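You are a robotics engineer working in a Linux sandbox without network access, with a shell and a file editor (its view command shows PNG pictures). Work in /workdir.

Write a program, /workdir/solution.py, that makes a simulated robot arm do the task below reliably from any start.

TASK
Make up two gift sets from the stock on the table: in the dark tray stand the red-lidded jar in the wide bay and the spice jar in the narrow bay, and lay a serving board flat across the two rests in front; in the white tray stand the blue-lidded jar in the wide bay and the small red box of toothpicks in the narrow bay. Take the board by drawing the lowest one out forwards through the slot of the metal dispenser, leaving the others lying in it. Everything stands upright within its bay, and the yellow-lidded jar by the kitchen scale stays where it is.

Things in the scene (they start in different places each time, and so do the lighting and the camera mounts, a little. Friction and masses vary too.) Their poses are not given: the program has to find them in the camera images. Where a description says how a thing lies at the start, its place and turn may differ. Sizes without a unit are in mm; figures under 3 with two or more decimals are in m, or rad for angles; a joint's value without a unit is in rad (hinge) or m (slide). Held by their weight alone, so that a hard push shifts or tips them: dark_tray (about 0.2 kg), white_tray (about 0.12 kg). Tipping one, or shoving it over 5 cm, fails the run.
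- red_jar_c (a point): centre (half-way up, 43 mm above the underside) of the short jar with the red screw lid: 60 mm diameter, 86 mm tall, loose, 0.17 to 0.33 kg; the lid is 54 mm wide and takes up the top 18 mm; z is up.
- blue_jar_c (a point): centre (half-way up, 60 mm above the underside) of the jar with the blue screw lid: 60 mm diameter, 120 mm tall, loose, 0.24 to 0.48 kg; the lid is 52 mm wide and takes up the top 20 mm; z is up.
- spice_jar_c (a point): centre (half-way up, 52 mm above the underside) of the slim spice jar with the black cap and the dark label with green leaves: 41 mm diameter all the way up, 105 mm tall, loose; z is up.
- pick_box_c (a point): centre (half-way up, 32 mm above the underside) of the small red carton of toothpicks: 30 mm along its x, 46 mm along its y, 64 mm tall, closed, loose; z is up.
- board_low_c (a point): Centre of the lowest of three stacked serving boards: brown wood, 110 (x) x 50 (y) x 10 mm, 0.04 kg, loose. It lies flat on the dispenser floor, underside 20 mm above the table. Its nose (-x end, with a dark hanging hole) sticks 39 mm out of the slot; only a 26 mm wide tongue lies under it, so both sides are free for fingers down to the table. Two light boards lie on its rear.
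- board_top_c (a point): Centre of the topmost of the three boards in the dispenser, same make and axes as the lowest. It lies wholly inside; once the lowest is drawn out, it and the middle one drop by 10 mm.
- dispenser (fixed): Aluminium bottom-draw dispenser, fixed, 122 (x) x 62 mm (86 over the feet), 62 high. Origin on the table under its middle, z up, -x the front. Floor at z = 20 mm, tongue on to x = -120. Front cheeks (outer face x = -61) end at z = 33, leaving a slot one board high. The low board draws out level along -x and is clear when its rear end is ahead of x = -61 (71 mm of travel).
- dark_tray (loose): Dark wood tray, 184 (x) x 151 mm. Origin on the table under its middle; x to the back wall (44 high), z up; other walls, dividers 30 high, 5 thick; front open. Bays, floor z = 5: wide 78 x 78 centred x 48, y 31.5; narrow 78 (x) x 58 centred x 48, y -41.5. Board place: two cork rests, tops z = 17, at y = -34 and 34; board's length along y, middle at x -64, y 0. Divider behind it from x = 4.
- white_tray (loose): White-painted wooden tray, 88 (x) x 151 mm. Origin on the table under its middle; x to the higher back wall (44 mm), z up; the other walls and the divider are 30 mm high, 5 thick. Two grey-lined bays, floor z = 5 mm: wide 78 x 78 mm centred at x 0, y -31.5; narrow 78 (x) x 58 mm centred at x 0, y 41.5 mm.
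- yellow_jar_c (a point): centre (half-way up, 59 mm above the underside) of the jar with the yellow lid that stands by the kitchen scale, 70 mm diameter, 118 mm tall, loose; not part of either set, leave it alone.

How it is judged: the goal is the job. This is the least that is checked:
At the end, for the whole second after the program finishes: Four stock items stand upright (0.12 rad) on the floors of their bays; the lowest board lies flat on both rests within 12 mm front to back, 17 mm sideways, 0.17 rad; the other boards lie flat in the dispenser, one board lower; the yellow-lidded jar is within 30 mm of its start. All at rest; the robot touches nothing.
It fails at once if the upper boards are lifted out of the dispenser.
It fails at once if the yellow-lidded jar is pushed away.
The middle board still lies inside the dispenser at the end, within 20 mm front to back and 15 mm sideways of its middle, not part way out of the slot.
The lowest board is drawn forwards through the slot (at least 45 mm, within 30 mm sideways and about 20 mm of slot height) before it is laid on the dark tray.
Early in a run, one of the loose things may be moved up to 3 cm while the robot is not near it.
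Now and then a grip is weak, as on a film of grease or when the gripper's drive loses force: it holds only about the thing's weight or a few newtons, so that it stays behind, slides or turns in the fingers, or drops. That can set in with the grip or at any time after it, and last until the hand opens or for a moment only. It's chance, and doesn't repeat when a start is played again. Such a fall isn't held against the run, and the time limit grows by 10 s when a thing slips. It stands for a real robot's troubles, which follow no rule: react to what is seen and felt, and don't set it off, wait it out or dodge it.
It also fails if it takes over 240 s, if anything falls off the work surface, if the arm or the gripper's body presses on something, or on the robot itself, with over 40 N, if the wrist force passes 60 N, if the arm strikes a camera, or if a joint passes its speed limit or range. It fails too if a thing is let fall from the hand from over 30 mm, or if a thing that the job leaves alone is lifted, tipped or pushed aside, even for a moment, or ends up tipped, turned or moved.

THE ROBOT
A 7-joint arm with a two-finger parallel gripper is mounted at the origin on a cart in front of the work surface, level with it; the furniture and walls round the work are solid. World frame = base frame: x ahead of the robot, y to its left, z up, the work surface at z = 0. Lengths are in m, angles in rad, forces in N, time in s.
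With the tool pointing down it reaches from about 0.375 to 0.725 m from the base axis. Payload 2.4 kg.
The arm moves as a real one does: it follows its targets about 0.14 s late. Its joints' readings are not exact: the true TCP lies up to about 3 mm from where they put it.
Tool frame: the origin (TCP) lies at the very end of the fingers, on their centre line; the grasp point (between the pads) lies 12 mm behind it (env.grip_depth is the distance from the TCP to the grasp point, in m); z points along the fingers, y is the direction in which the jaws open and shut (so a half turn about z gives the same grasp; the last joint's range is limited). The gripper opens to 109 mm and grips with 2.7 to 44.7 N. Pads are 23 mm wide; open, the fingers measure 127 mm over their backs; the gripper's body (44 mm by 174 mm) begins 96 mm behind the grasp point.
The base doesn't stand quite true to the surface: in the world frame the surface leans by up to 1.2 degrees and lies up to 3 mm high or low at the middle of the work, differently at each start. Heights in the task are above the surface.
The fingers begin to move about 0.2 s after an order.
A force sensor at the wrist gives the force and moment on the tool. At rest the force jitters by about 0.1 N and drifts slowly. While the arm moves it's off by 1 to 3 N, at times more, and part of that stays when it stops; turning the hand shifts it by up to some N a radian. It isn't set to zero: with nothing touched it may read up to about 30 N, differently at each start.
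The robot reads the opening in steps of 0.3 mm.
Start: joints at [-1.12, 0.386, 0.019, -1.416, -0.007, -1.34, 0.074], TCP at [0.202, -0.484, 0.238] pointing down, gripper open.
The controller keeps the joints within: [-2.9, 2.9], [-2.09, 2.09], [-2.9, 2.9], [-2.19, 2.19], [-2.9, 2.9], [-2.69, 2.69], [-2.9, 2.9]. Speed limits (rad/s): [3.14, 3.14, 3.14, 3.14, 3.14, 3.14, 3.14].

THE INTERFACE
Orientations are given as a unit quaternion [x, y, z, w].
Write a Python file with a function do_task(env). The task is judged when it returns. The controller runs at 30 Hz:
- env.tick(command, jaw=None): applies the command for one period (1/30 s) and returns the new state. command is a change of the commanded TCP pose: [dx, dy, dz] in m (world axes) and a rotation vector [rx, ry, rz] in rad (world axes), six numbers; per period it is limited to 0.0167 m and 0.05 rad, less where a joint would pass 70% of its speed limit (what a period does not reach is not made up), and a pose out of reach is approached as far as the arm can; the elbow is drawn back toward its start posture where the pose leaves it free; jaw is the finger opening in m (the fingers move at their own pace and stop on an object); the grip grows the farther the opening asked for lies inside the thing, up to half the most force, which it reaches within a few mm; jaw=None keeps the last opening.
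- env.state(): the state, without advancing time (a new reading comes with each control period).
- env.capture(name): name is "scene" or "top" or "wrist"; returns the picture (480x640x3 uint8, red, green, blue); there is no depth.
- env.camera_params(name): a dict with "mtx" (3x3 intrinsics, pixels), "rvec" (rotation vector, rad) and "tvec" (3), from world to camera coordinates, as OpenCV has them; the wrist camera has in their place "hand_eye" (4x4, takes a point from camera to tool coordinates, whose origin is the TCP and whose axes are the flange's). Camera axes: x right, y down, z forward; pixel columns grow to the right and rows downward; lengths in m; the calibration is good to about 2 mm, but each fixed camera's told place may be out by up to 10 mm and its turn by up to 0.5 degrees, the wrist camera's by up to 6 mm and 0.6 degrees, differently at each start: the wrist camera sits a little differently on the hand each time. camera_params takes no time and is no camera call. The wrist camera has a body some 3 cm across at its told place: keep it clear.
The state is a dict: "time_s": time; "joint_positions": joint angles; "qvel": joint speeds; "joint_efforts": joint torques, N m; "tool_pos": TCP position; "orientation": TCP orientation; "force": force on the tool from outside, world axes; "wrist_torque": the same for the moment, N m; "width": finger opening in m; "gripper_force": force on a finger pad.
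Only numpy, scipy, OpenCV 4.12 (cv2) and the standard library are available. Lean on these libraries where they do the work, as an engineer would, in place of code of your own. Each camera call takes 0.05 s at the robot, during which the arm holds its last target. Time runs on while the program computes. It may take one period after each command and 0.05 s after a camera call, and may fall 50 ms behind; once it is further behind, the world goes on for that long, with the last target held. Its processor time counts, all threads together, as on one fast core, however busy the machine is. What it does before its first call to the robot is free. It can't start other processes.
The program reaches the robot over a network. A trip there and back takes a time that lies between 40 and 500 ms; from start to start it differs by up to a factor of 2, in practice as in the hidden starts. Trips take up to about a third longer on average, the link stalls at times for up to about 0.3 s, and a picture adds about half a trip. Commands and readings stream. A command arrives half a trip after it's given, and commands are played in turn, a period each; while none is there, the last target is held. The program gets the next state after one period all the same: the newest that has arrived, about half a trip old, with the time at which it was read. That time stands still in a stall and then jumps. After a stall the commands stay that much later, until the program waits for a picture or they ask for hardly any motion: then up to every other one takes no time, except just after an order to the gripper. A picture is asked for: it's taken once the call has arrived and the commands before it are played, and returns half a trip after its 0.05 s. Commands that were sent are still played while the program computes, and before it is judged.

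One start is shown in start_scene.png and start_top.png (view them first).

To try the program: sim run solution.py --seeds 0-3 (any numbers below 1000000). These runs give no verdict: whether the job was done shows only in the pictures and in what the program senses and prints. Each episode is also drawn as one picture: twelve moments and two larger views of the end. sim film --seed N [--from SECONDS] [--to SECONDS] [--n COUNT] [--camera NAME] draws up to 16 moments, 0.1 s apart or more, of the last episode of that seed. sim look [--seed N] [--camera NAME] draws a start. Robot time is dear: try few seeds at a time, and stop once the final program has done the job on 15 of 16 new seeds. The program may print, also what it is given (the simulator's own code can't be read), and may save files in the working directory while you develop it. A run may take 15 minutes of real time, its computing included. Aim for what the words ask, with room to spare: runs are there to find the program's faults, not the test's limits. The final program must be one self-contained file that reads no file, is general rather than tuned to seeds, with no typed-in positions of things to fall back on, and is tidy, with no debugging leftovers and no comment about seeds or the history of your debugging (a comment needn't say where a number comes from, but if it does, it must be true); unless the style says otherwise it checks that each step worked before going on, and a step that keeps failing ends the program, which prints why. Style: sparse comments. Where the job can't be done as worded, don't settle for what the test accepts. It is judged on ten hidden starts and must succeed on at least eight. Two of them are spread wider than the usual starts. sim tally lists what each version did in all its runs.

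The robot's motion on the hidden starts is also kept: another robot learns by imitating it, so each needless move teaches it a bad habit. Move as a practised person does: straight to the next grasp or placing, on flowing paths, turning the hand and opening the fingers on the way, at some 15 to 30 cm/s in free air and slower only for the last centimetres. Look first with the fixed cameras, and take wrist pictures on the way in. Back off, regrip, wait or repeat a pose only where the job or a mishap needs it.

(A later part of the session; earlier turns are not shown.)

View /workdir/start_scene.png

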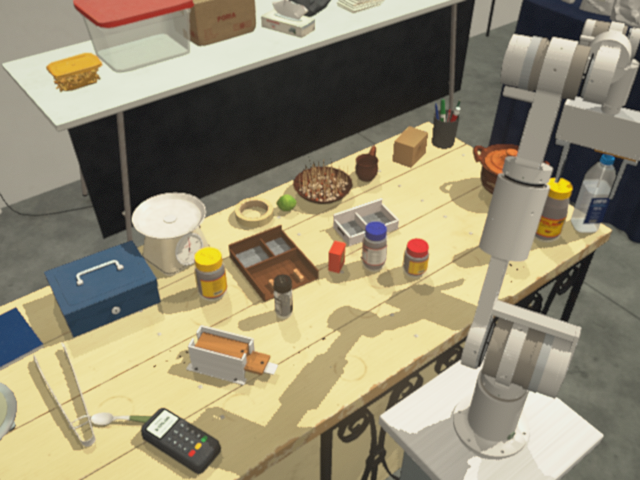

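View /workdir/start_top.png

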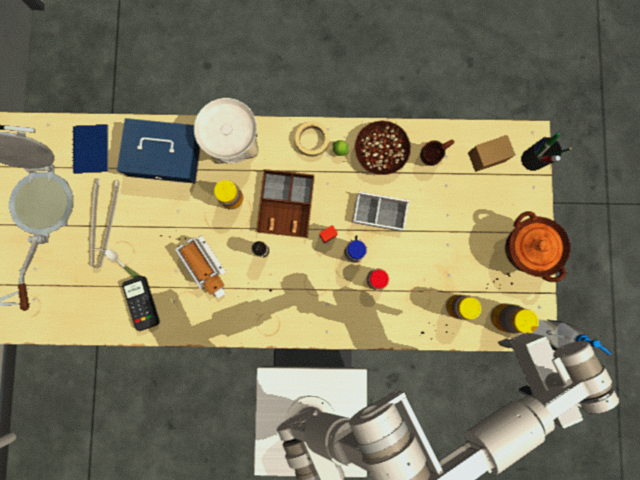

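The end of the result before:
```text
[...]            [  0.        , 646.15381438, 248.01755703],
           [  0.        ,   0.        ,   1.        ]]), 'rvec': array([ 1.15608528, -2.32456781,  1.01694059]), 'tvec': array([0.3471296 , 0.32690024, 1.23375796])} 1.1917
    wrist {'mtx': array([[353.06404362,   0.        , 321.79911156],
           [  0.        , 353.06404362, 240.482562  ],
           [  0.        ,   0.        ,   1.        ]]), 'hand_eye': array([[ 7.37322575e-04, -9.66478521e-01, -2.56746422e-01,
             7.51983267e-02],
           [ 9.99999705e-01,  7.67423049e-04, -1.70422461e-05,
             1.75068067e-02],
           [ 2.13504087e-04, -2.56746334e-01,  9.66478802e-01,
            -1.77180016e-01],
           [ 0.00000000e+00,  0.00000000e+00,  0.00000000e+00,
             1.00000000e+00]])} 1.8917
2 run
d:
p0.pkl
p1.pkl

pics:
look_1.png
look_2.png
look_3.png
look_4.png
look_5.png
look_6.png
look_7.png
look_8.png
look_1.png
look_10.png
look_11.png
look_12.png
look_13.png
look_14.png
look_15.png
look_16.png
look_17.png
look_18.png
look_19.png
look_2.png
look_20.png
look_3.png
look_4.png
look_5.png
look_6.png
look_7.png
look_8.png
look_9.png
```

```bash
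cd /workdir; python3 -c "
import cv2,numpy as np,pickle
I=[cv2.imread(f'pics/look_{i}.png')[90:360,130:600] for i in range(9,21)]
cv2.imwrite('m.png',np.vstack([np.hstack(I[k:k+3]) for k in range(0,12,3)]))
D=pickle.load(open('d/p0.pkl','rb'))
cv2.imwrite('m2.png',cv2.resize(D['top'][130:320,180:470,::-1],None,fx=5,fy=5,interpolation=cv2.INTER_CUBIC))
cv2.imwrite('m3.png',cv2.resize(D['scene'][160:350,150:450,::-1],None,fx=5,fy=5,interpolation=cv2.INTER_CUBIC))
for c in ('top','scene'):
  p=D[c+'_p'];R=cv2.Rodrigues(p['rvec'])[0];print(-R.T@p['tvec'],R[2])
"
```

View /workdir/m.png

View /workdir/m2.png

View /workdir/m3.png

```text
[0.39144168 0.00753157 1.37791814] [ 0.10625312  0.00949697 -0.99429376]
[-0.36503562  0.66015009  1.07559347] [ 0.57609136 -0.45195404 -0.68106996]
```

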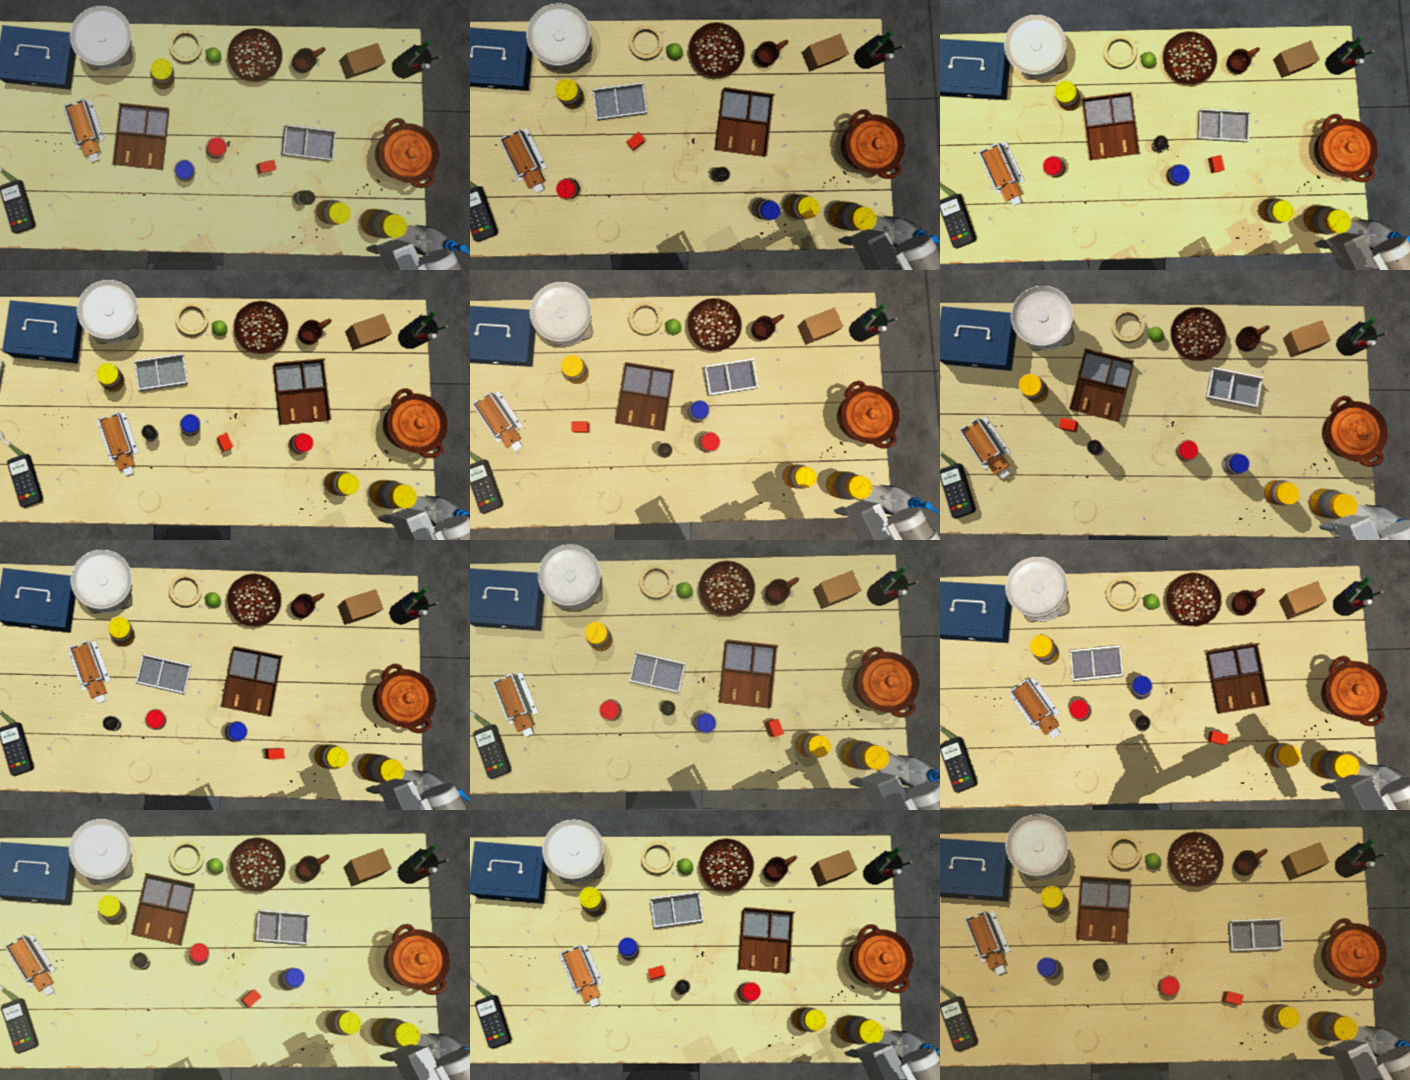

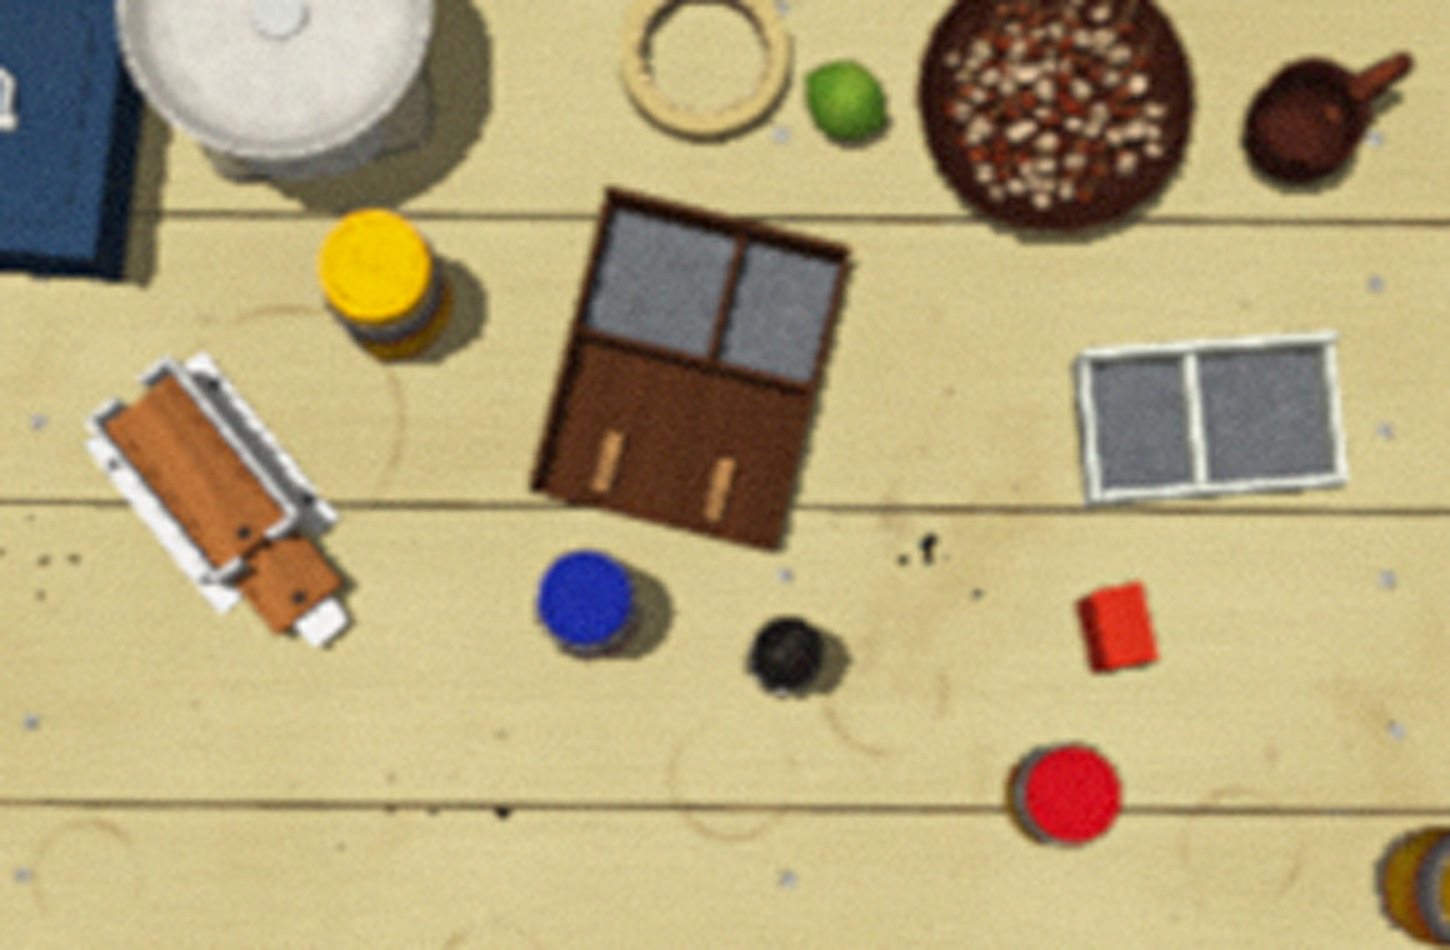

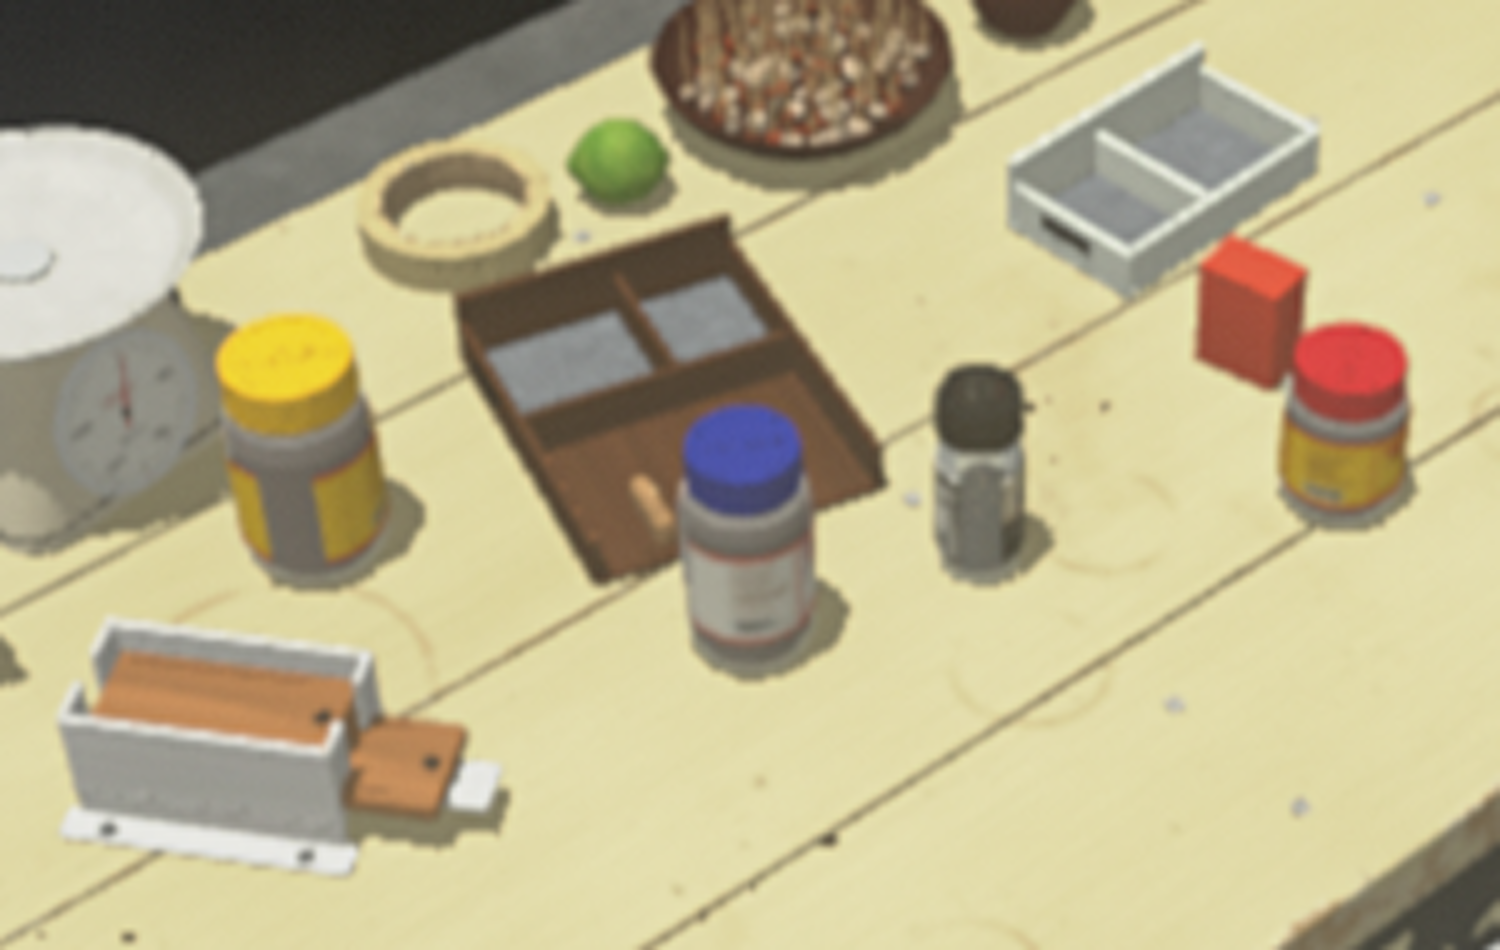

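```bash
cd /workdir; cat > probe2.py <<'E'
import numpy as np, pickle, cv2
from scipy.spatial.transform import Rotation as Rot
def do_task(env):
    s=env.state(); log=[]; pics=[]
    cur=[s['tool_pos'].copy(),Rot.from_quat(s['orientation'])]
    p=env.camera_params('top');R=cv2.Rodrigues(p['rvec'])[0];C=-R.T@p['tvec']
    def bp(u,v,z):
        d=R.T@np.linalg.solve(p['mtx'],[u,v,1]);return C+d*(z-C[2])/d[2]
    def tick(c,jaw=None):
        s=env.tick(c,jaw); log.append((cur[0].copy(),cur[1].as_quat(),s))
    def go(P,yaw,jaw=None,v=.25):
        Q=Rot.from_euler('z',yaw)*Rot.from_euler('x',np.pi)
        p0,r0=cur; rv=(Q*r0.inv()).as_rotvec()
        n=int(30*max(np.linalg.norm(P-p0)/v*1.4,np.linalg.norm(rv)*1.5,.5))
        for i in range(1,n+1):
            t=i/n;t=t**3*(10-15*t+6*t*t)
            pn=p0+(P-p0)*t;rn=Rot.from_rotvec(rv*t)*r0
            c=np.r_[pn-cur[0],(rn*cur[1].inv()).as_rotvec()];cur[:]=pn,rn;tick(c,jaw)
    def hold(n,jaw=None):
        for i in range(n):tick(np.zeros(6),jaw)
    def pic(name):
        im=env.capture('wrist');pics.append((name,im,env.state()));print(name,env.state()['tool_pos']-cur[0],(Rot.from_quat(env.state()['orientation'])*cur[1].inv()).as_rotvec())
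    top=env.capture('top');pic('start')
    for name,u,v,z,h,yaw in [('red',394,288,.086,.16,-.5),('box',404,255,.064,.16,.1),('white',422,213,.03,.17,0),('spice',337,261,.105,.17,0),('dark',318,204,.03,.17,-.22),('blue',297,250,.12,.18,.3),('disp',238,245,.03,.15,.62)]:
        P=bp(u,v,z);P[2]=h;go(P,yaw);hold(20);pic(name)
    hold(40,.07);pic('w70');hold(40,.0);pic('w0')
    pickle.dump(dict(log=log,pics=pics,top=top,top_p=p,wrist_p=env.camera_params('wrist')),open('d/tour0.pkl','wb'))
E
sim run probe2.py --seeds 0; python3 -c "
import pickle,cv2,numpy as np
D=pickle.load(open('d/tour0.pkl','rb'));I=[p[1][...,::-1] for p in D['pics']]
cv2.imwrite('m.png',np.vstack([np.hstack(I[1:4]),np.hstack(I[4:7]),np.hstack(I[7:10])]))
np.set_printoptions(precision=4,suppress=True,linewidth=200)
for c,q,s in D['log'][:110:2]: print(s['time_s'],c,s['tool_pos']-c,s['force'].round(1))
for c,q,s in D['log'][-80::2]: print(s['time_s'],s['width'],s['gripper_force'])
"
```

View /workdir/m.png

```text
seed 0: ran (26.22 s, 0.06 s of it while the program computed)
  peaks (forces smoothed over 0.04 s; joint_speed as a share of its limit): {'wrist_N': 1.72, 'joint_speed': 0.4}
  printed:
    start [8.94646731e-06 5.04957743e-06 1.49096554e-05] [-1.97708616e-05 -2.96843501e-05  8.06445896e-06]
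    red [-0.002352   -0.0030065   0.00121308] [-0.00541734 -0.00309354 -0.00490622]
    box [-0.00237114 -0.00298587  0.00122938] [-0.00264839 -0.0055046  -0.0048628 ]
    white [-0.00239992 -0.00298975  0.00123576] [-0.00318467 -0.00514365 -0.00502838]
    spice [-0.00252961 -0.00301368  0.00143092] [-0.00327795 -0.00568808 -0.00494669]
    dark [-0.00248388 -0.00298633  0.00122527] [-0.00432509 -0.00409436 -0.00515787]
    blue [-0.00271183 -0.00309722  0.00165331] [-0.00153465 -0.00663155 -0.00477669]
    disp [-0.00249014 -0.00312489  0.00123359] [ 0.00014181 -0.00578701 -0.00490473]
    w70 [-0.00232581 -0.00300753  0.00123096] [ 0.0004917 -0.0062697 -0.0049222]
    w0 [-0.00228026 -0.00298712  0.00123   ] [ 0.00056787 -0.00639544 -0.00493179]
seed 0 drawn, picture: /workdir/pics/film_3_0.png
1 run
1.4667 [ 0.2047 -0.4814  0.2372] [-0. -0.  0.] [  6.7  13.2 -22. ]
1.5 [ 0.205  -0.481   0.2371] [-0.0002 -0.0004  0.0001] [  6.7  13.2 -22.1]
1.5667 [ 0.2058 -0.4798  0.2368] [-0.001  -0.0016  0.0004] [  6.8  13.1 -22.1]
1.6333 [ 0.2074 -0.4773  0.2361] [-0.0027 -0.0041  0.0011] [  6.7  13.  -22. ]
1.7333 [ 0.2102 -0.4731  0.235 ] [-0.0054 -0.0083  0.0023] [  6.7  13.1 -22.2]
1.8 [ 0.2141 -0.4671  0.2334] [-0.0094 -0.0143  0.0039] [  6.9  13.1 -22.1]
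1.8667 [ 0.2193 -0.4591  0.2312] [-0.0146 -0.0223  0.0061] [  6.9  13.2 -22.1]
1.9 [ 0.2257 -0.4493  0.2285] [-0.021  -0.0321  0.0087] [  6.9  13.3 -22.1]
1.9917 [ 0.2334 -0.4375  0.2253] [-0.0287 -0.0439  0.0119] [  6.8  13.3 -22.1]
2.0667 [ 0.2423 -0.424   0.2217] [-0.0375 -0.0574  0.0156] [  6.9  13.  -22.2]
2.1167 [ 0.2521 -0.409   0.2176] [-0.0474 -0.0724  0.0197] [  6.7  13.2 -22.1]
2.2 [ 0.2628 -0.3926  0.2132] [-0.0579 -0.0892  0.0245] [  6.4  13.  -22. ]
2.2333 [ 0.2741 -0.3753  0.2085] [-0.0691 -0.1065  0.0292] [  6.7  13.3 -22. ]
2.3333 [ 0.2859 -0.3573  0.2036] [-0.081  -0.1228  0.0332] [  7.   13.9 -22. ]
2.375 [ 0.2979 -0.3389  0.1986] [-0.093  -0.1389  0.0376] [  5.3  12.3 -22.1]
2.45 [ 0.3099 -0.3206  0.1936] [-0.1009 -0.1503  0.0408] [  5.8  13.6 -22.4]
2.525 [ 0.3217 -0.3025  0.1888] [-0.1044 -0.1586  0.0433] [  5.4  12.8 -22.4]
2.5917 [ 0.3331 -0.2852  0.1841] [-0.1086 -0.1664  0.046 ] [  5.9  13.  -21.8]
2.65 [ 0.3437 -0.2689  0.1796] [-0.1135 -0.1748  0.048 ] [  7.   13.  -21.8]
2.6917 [ 0.3536 -0.2539  0.1756] [-0.1192 -0.1837  0.0501] [  6.3  12.5 -22.3]
2.8 [ 0.3624 -0.2404  0.1719] [-0.1167 -0.1755  0.0479] [  6.9  12.8 -23.6]
2.8333 [ 0.3701 -0.2286  0.1687] [-0.1195 -0.179   0.049 ] [  6.3  14.  -22. ]
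2.925 [ 0.3766 -0.2187  0.166 ] [-0.1085 -0.1649  0.0454] [  8.4  13.  -22.1]
2.95 [ 0.3818 -0.2108  0.1639] [-0.1087 -0.1661  0.0458] [  7.1  13.1 -21.4]
3.0583 [ 0.3857 -0.2048  0.1623] [-0.092  -0.1418  0.0396] [  6.2  13.1 -20.4]
3.1333 [ 0.3884 -0.2006  0.1611] [-0.0819 -0.1253  0.0352] [  5.6  13.5 -22.2]
3.1667 [ 0.3901 -0.1981  0.1604] [-0.0777 -0.1188  0.0335] [  5.   13.  -23.1]
3.2667 [ 0.3909 -0.1968  0.1601] [-0.0615 -0.0937  0.0267] [  6.4  13.1 -21.2]
3.3333 [ 0.3911 -0.1965  0.16  ] [-0.0512 -0.0775  0.0224] [  6.4  12.4 -23.1]
3.375 [ 0.3911 -0.1965  0.16  ] [-0.045  -0.0678  0.0197] [  4.9  12.3 -22.9]
3.4583 [ 0.3911 -0.1965  0.16  ] [-0.0336 -0.0501  0.0152] [  5.8  13.5 -22. ]
3.525 [ 0.3911 -0.1965  0.16  ] [-0.0257 -0.0377  0.0126] [  6.5  13.4 -23.1]
3.6083 [ 0.3911 -0.1965  0.16  ] [-0.0174 -0.0248  0.0097] [  5.4  14.  -23.9]
3.6583 [ 0.3911 -0.1965  0.16  ] [-0.0133 -0.0185  0.0081] [  4.8  13.1 -22.9]
3.7167 [ 0.3911 -0.1965  0.16  ] [-0.0096 -0.013   0.0064] [  5.2  13.1 -22.2]
3.7917 [ 0.3911 -0.1965  0.16  ] [-0.006  -0.0079  0.0045] [  5.5  12.6 -22. ]
3.85 [ 0.3911 -0.1965  0.16  ] [-0.004  -0.0049  0.0033] [  6.   13.3 -22.1]
3.925 [ 0.3911 -0.1965  0.16  ] [-0.003  -0.0033  0.0023] [  5.2  13.3 -22.4]
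3.9667 [ 0.3911 -0.1965  0.16  ] [-0.0029 -0.003   0.0018] [  5.2  13.1 -22.4]
4.9583 [ 0.3912 -0.1965  0.16  ] [-0.0024 -0.003   0.0012] [  5.3  13.1 -22.2]
5.025 [ 0.3923 -0.1969  0.16  ] [-0.0035 -0.0026  0.0012] [  5.2  13.1 -22.3]
5.0917 [ 0.396  -0.1982  0.16  ] [-0.0072 -0.0013  0.0012] [  5.3  13.1 -22.2]
5.1167 [ 0.4028 -0.2007  0.16  ] [-0.014   0.0012  0.0012] [  5.2  13.  -22.2]
5.2167 [ 0.4125 -0.2042  0.16  ] [-0.0237  0.0047  0.0012] [  5.3  13.  -22.1]
5.2917 [ 0.4246 -0.2085  0.16  ] [-0.0358  0.009   0.0012] [  5.2  13.  -22.1]
5.3583 [ 0.4378 -0.2133  0.16  ] [-0.049   0.0138  0.0012] [  5.2  13.1 -22. ]
5.4167 [ 0.4511 -0.218   0.16  ] [-0.0623  0.0185  0.0012] [  5.3  13.1 -22.3]
5.475 [ 0.4631 -0.2223  0.16  ] [-0.0743  0.0229  0.0012] [  5.2  13.  -22.2]
5.5417 [ 0.4729 -0.2259  0.16  ] [-0.084   0.0263  0.0012] [  5.2  13.  -22.2]
5.6 [ 0.4796 -0.2283  0.16  ] [-0.0902  0.0285  0.0013] [  4.9  13.  -22.1]
5.6583 [ 0.4833 -0.2296  0.16  ] [-0.0925  0.0294  0.0013] [  5.1  13.4 -22. ]
5.7667 [ 0.4845 -0.23    0.16  ] [-0.0874  0.0276  0.0013] [  5.3  12.3 -22. ]
5.8167 [ 0.4845 -0.23    0.16  ] [-0.0826  0.0263  0.0013] [  4.8  12.6 -21.7]
5.8917 [ 0.4845 -0.23    0.16  ] [-0.0722  0.0228  0.0014] [  4.5  11.4 -20.8]
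5.9583 [ 0.4845 -0.23    0.16  ] [-0.0606  0.0188  0.0014] [  5.8  13.2 -21.5]
20.2833 0.108794 0.0
20.35 0.108794 0.0
20.4167 0.108794 0.0
20.4667 0.108794 0.0
20.525 0.108794 0.0
20.6083 0.108794 0.0
20.65 0.108794 0.0
20.75 0.108794 0.0
20.8167 0.108794 0.0
20.8583 0.108794 0.0
20.95 0.108794 0.0
21.0167 0.10480400000000001 0.0
21.075 0.097622 0.0
21.15 0.086982 0.0
21.1917 0.080864 0.0
21.2583 0.07315 0.0
21.325 0.070756 0.0
21.4167 0.07022400000000001 0.0
21.4833 0.069958 0.0
21.5417 0.069958 0.0
22.4583 0.069958 0.0
22.4833 0.069958 0.0
22.5917 0.069958 0.0
22.65 0.069958 0.0
22.7083 0.069958 0.0
22.7917 0.069958 0.0
22.8417 0.069958 0.0
22.9083 0.069958 0.0
22.9417 0.069958 0.0
23.05 0.069958 0.0
23.1167 0.069958 0.0
23.1917 0.064904 0.0
23.2417 0.058786000000000005 0.0
23.2917 0.051604000000000004 0.0
23.375 0.039634 0.0
23.4417 0.029792000000000003 0.0
23.525 0.017556000000000002 0.0
23.6 0.0066500000000000005 0.0
23.65 0.0023940000000000003 0.0
23.725 0.000532 0.0
```

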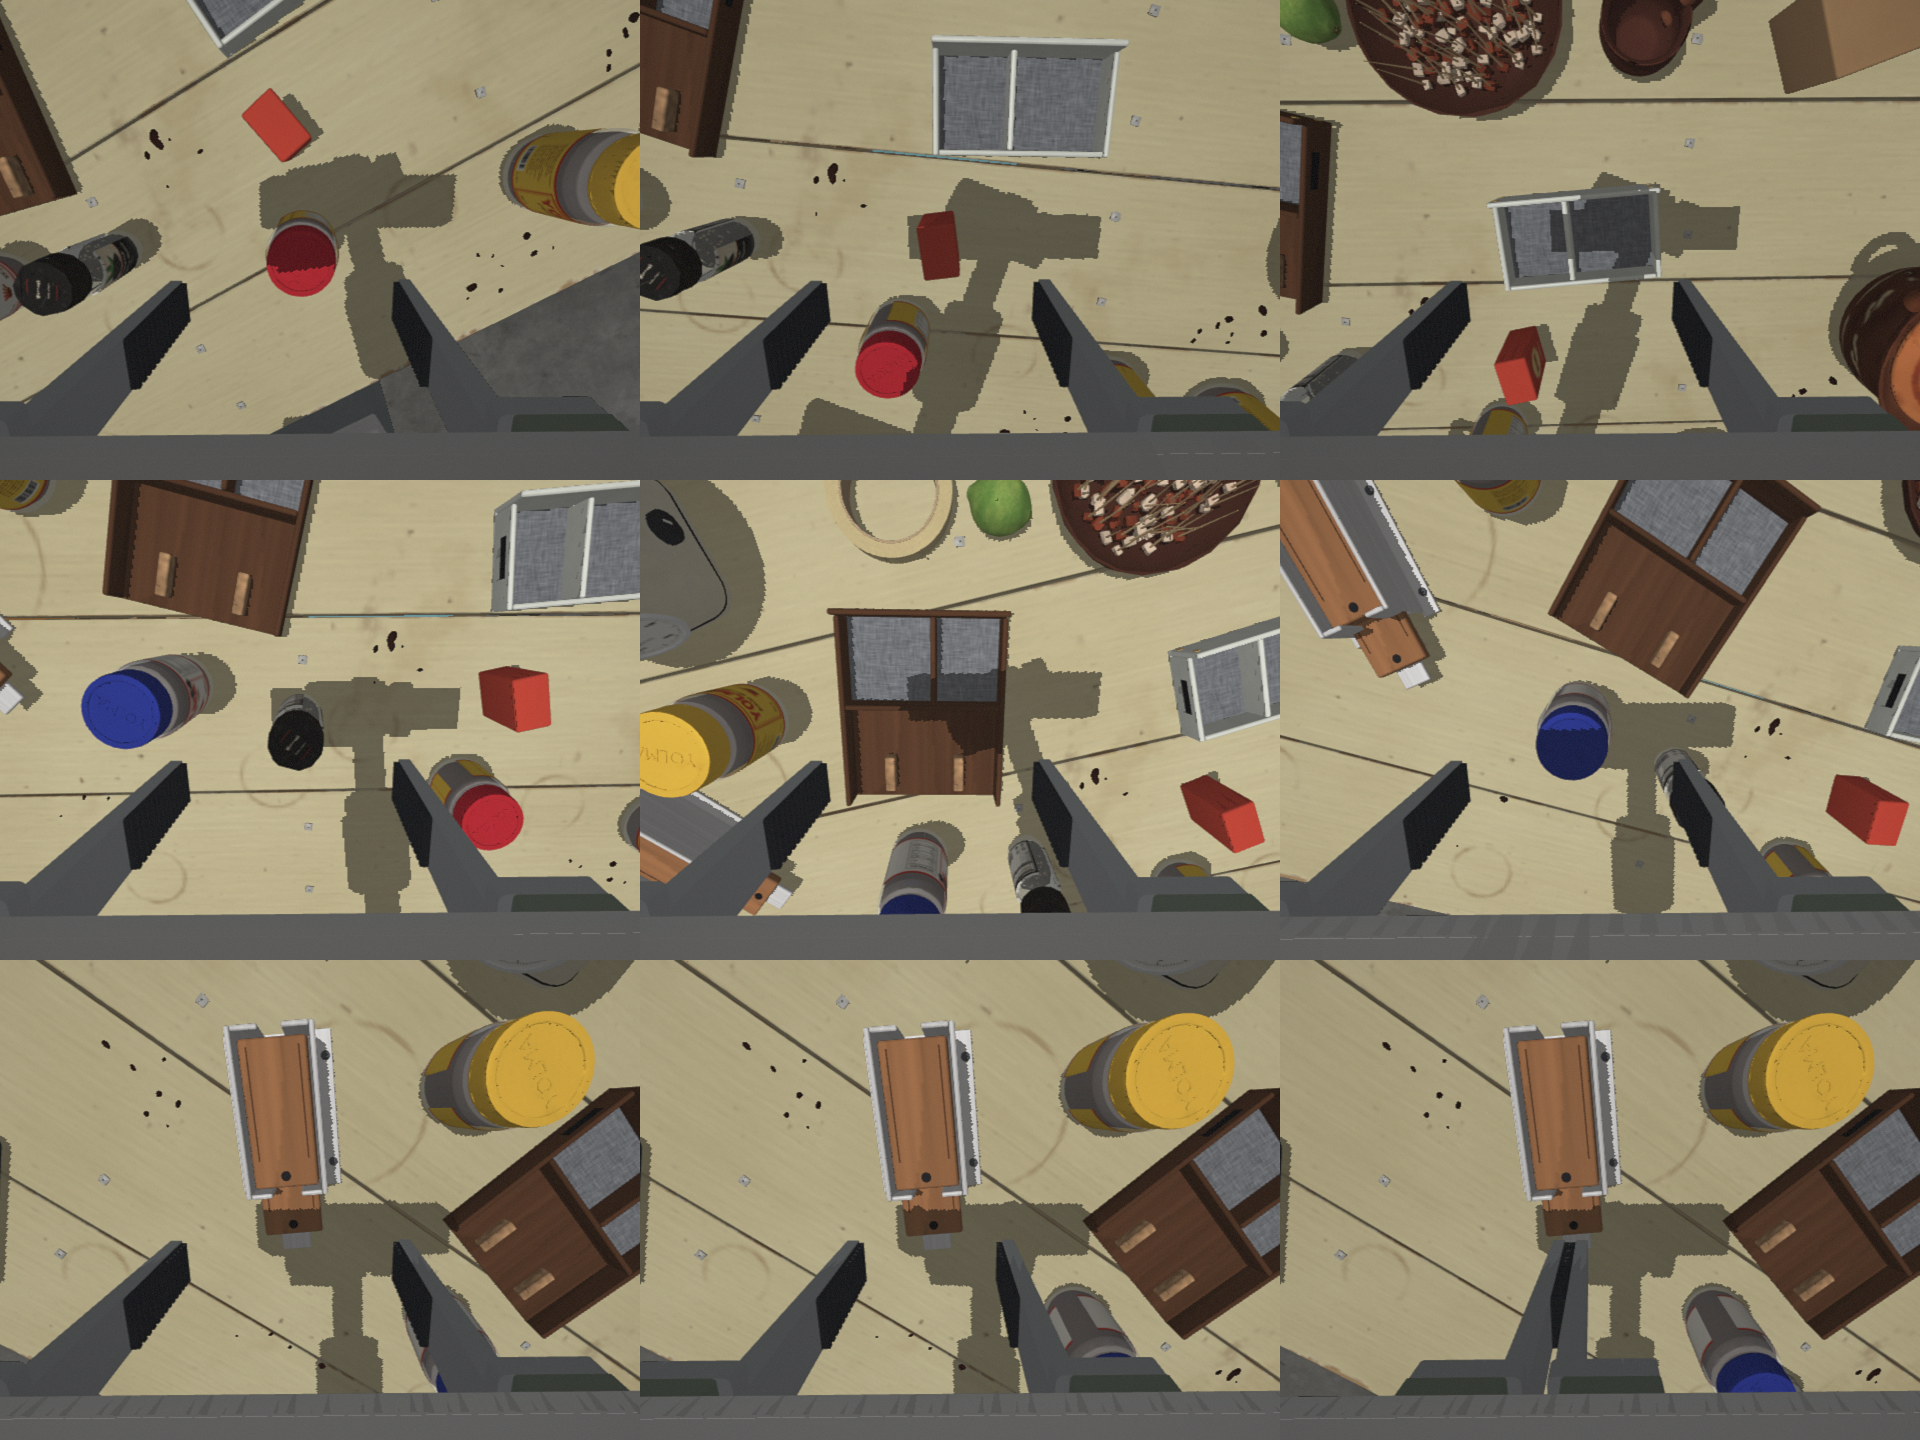

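```bash
cd /workdir; python3 -c "
import pickle,cv2,numpy as np
D=pickle.load(open('d/tour0.pkl','rb'));I={p[0]:p[1][...,::-1] for p in D['pics']}
z=lambda n,x,y,w,h,f=4:cv2.resize(I[n][y:y+h,x:x+w],None,fx=f,fy=f,interpolation=cv2.INTER_NEAREST)
cv2.imwrite('m.png',np.vstack([np.hstack([z('disp',190,50,200,250),z('dark',180,100,200,250)]),np.hstack([z('box',280,20,220,150),z('spice',210,170,180,150)])]))
g=lambda a:(255*(a/255.)**.6).astype('uint8')
cv2.imwrite('m2.png',np.vstack([g(z('disp',90,260,400,200)),g(z('w70',90,260,400,200))]))
"
```

View /workdir/m.png

View /workdir/m2.png

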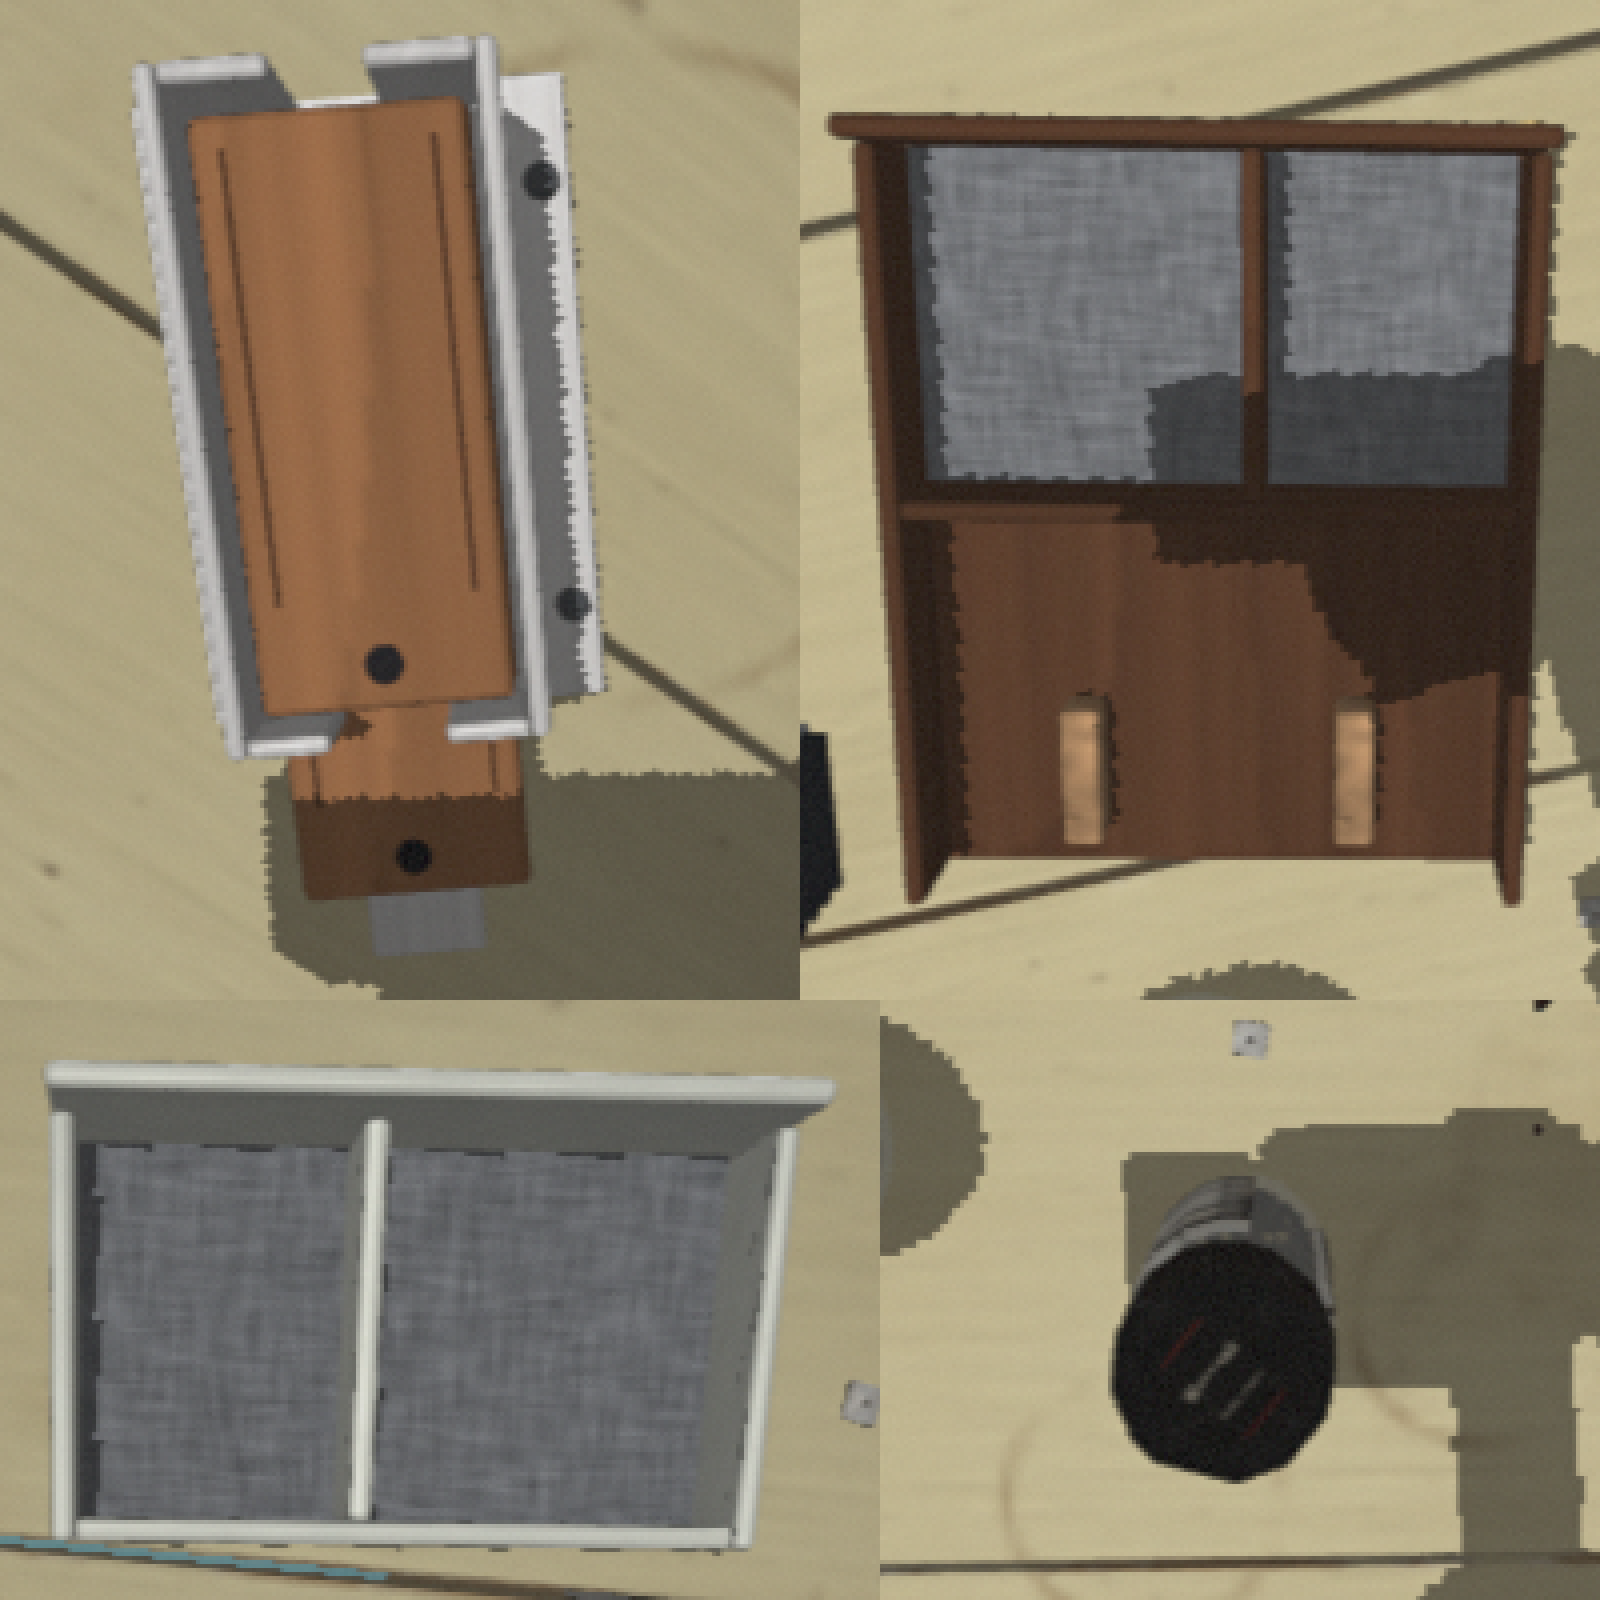

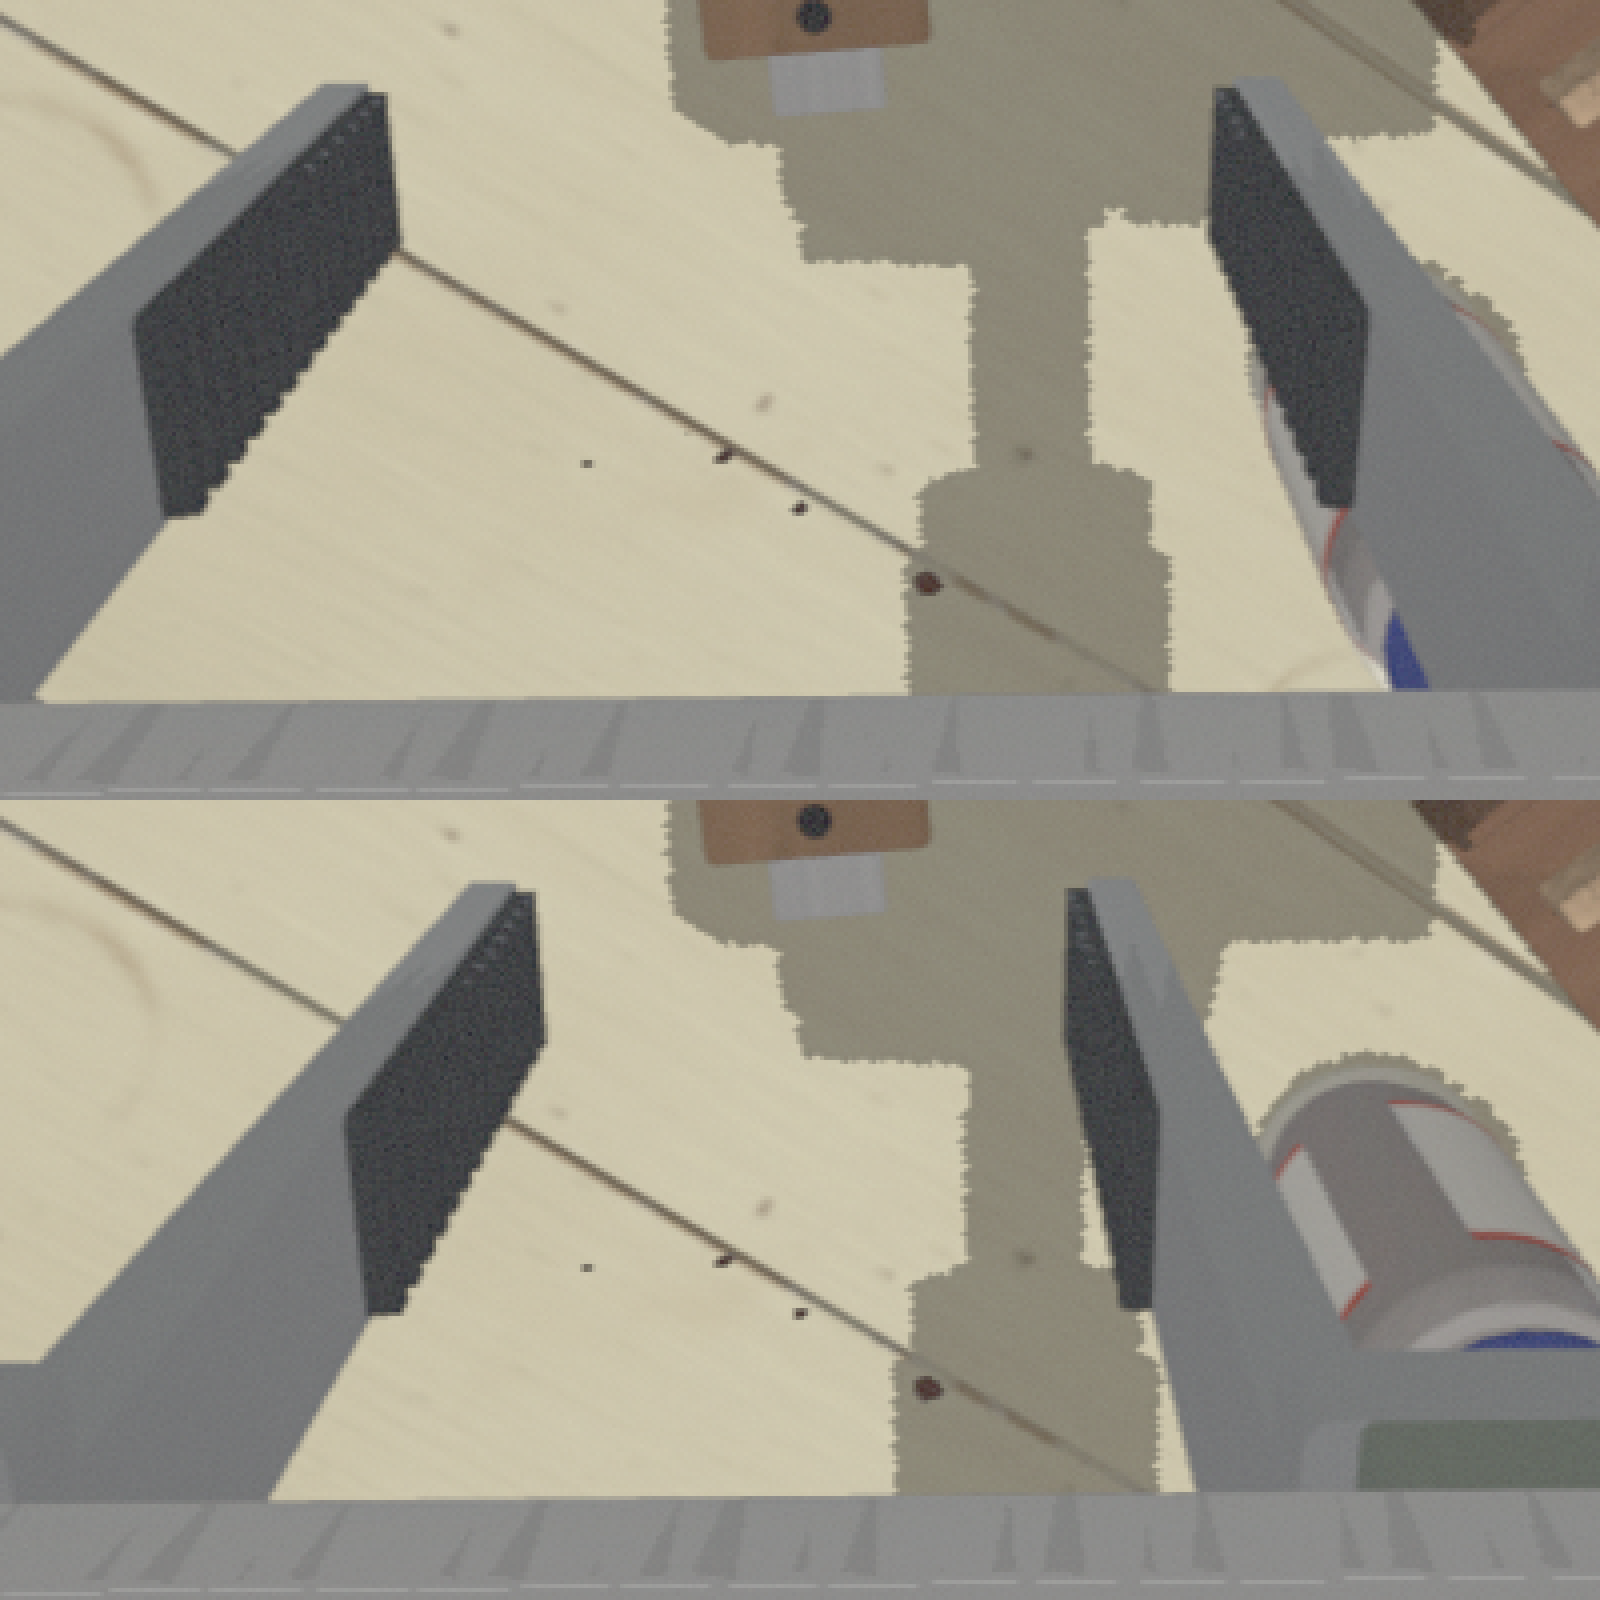

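```bash
cd /workdir; cat > t0.py <<'E'
import pickle,cv2,numpy as np
np.set_printoptions(precision=2,suppress=True,linewidth=200)
D=pickle.load(open('d/tour0.pkl','rb'));I={p[0]:p[1] for p in D['pics']};I['top']=D['top']
def c(n,u,v,r=1): return I[n][v-r:v+r+1,u-r:u+r+1].reshape(-1,3).mean(0)
T={'top':c('top',330,300,8)}
for k in I:
  if k!='top':T[k]=np.percentile(I[k][:300].reshape(-1,3),70,axis=0)
print(T)
for name,n,u,v in [('tabsh','disp',350,270),('red','top',394,288),('red','red',300,285),('redsh','red',300,250),('box','top',404,255),('box','red',275,125),('boxsh','box',300,245),('blue','top',297,250),('blue','spice',120,230),('bluesh','blue',295,275),('cap','top',337,261),('cap','spice',280,255),('wood','top',315,215),('wood','dark',280,290),('woodsh','dark',340,245),('liner','top',312,186),('liner','dark',240,160),('linersh','dark',320,210),('white','box',374,100),('whiteside','box',430,52),('white','top',418,212),('cork','dark',251,295),('cork','top',301,222),('board','top',218,224),('board','disp',270,150),('boardsh','disp',280,260),('steel','disp',322,78),('steel','top',244,254),('steelsh','disp',296,280),('pad','disp',155,335),('finger','disp',100,380),('yellow','top',255,183),('yellow','disp',540,110)]:
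  print(name,n,c(n,u,v,0),c(n,u,v,0 if 'white' in name else 1)/T[n])
E
python3 t0.py
```

```text
{'top': array([208.88, 195.1 , 141.54]), 'start': array([215., 203., 157.]), 'red': array([169., 159., 126.]), 'box': array([169., 159., 126.]), 'white': array([168., 158., 124.]), 'spice': array([189., 178., 141.]), 'dark': array([193., 181., 143.]), 'blue': array([184., 173., 137.]), 'disp': array([173., 163., 128.]), 'w70': array([174., 164., 129.]), 'w0': array([167., 157., 124.])}
tabsh disp [93. 87. 71.] [0.54 0.54 0.56]
red top [211.  18.  29.] [1.01 0.09 0.2 ]
red red [164.  41.  46.] [0.98 0.26 0.38]
redsh red [87. 27. 31.] [0.51 0.15 0.23]
box top [218.  53.  32.] [1.05 0.26 0.2 ]
box red [173.  66.  52.] [1.02 0.4  0.41]
boxsh box [92. 38. 31.] [0.54 0.23 0.25]
blue top [ 31.  47. 165.] [0.14 0.23 1.14]
blue spice [ 47.  60. 140.] [0.25 0.32 0.99]
bluesh blue [27. 33. 73.] [0.14 0.19 0.52]
cap top [36. 37. 31.] [0.22 0.21 0.25]
cap spice [19. 21. 18.] [0.12 0.13 0.15]
wood top [88. 49. 29.] [0.42 0.25 0.19]
wood dark [91. 64. 48.] [0.47 0.34 0.32]
woodsh dark [48. 34. 25.] [0.26 0.2  0.19]
liner top [110. 112. 116.] [0.54 0.59 0.84]
liner dark [126. 130. 132.] [0.63 0.68 0.89]
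linersh dark [72. 73. 76.] [0.36 0.39 0.51]
white box [141. 141. 135.] [0.83 0.89 1.07]
whiteside box [89. 89. 86.] [0.53 0.56 0.68]
white top [205. 209. 192.] [0.98 1.07 1.36]
cork dark [170. 132.  97.] [0.87 0.72 0.67]
cork top [175. 123.  74.] [0.77 0.58 0.48]
board top [183. 112.  55.] [0.87 0.58 0.39]
board disp [151. 104.  72.] [0.87 0.64 0.55]
boardsh disp [80. 57. 42.] [0.45 0.35 0.32]
steel disp [215. 214. 211.] [1.24 1.31 1.65]
steel top [242. 240. 236.] [1.16 1.23 1.68]
steelsh disp [98. 97. 95.] [0.57 0.6  0.75]
pad disp [28. 28. 31.] [0.15 0.16 0.22]
finger disp [72. 73. 75.] [0.4  0.43 0.56]
yellow top [236. 190.   0.] [1.15 1.   0.  ]
yellow disp [201. 160.  62.] [1.17 0.99 0.49]
```

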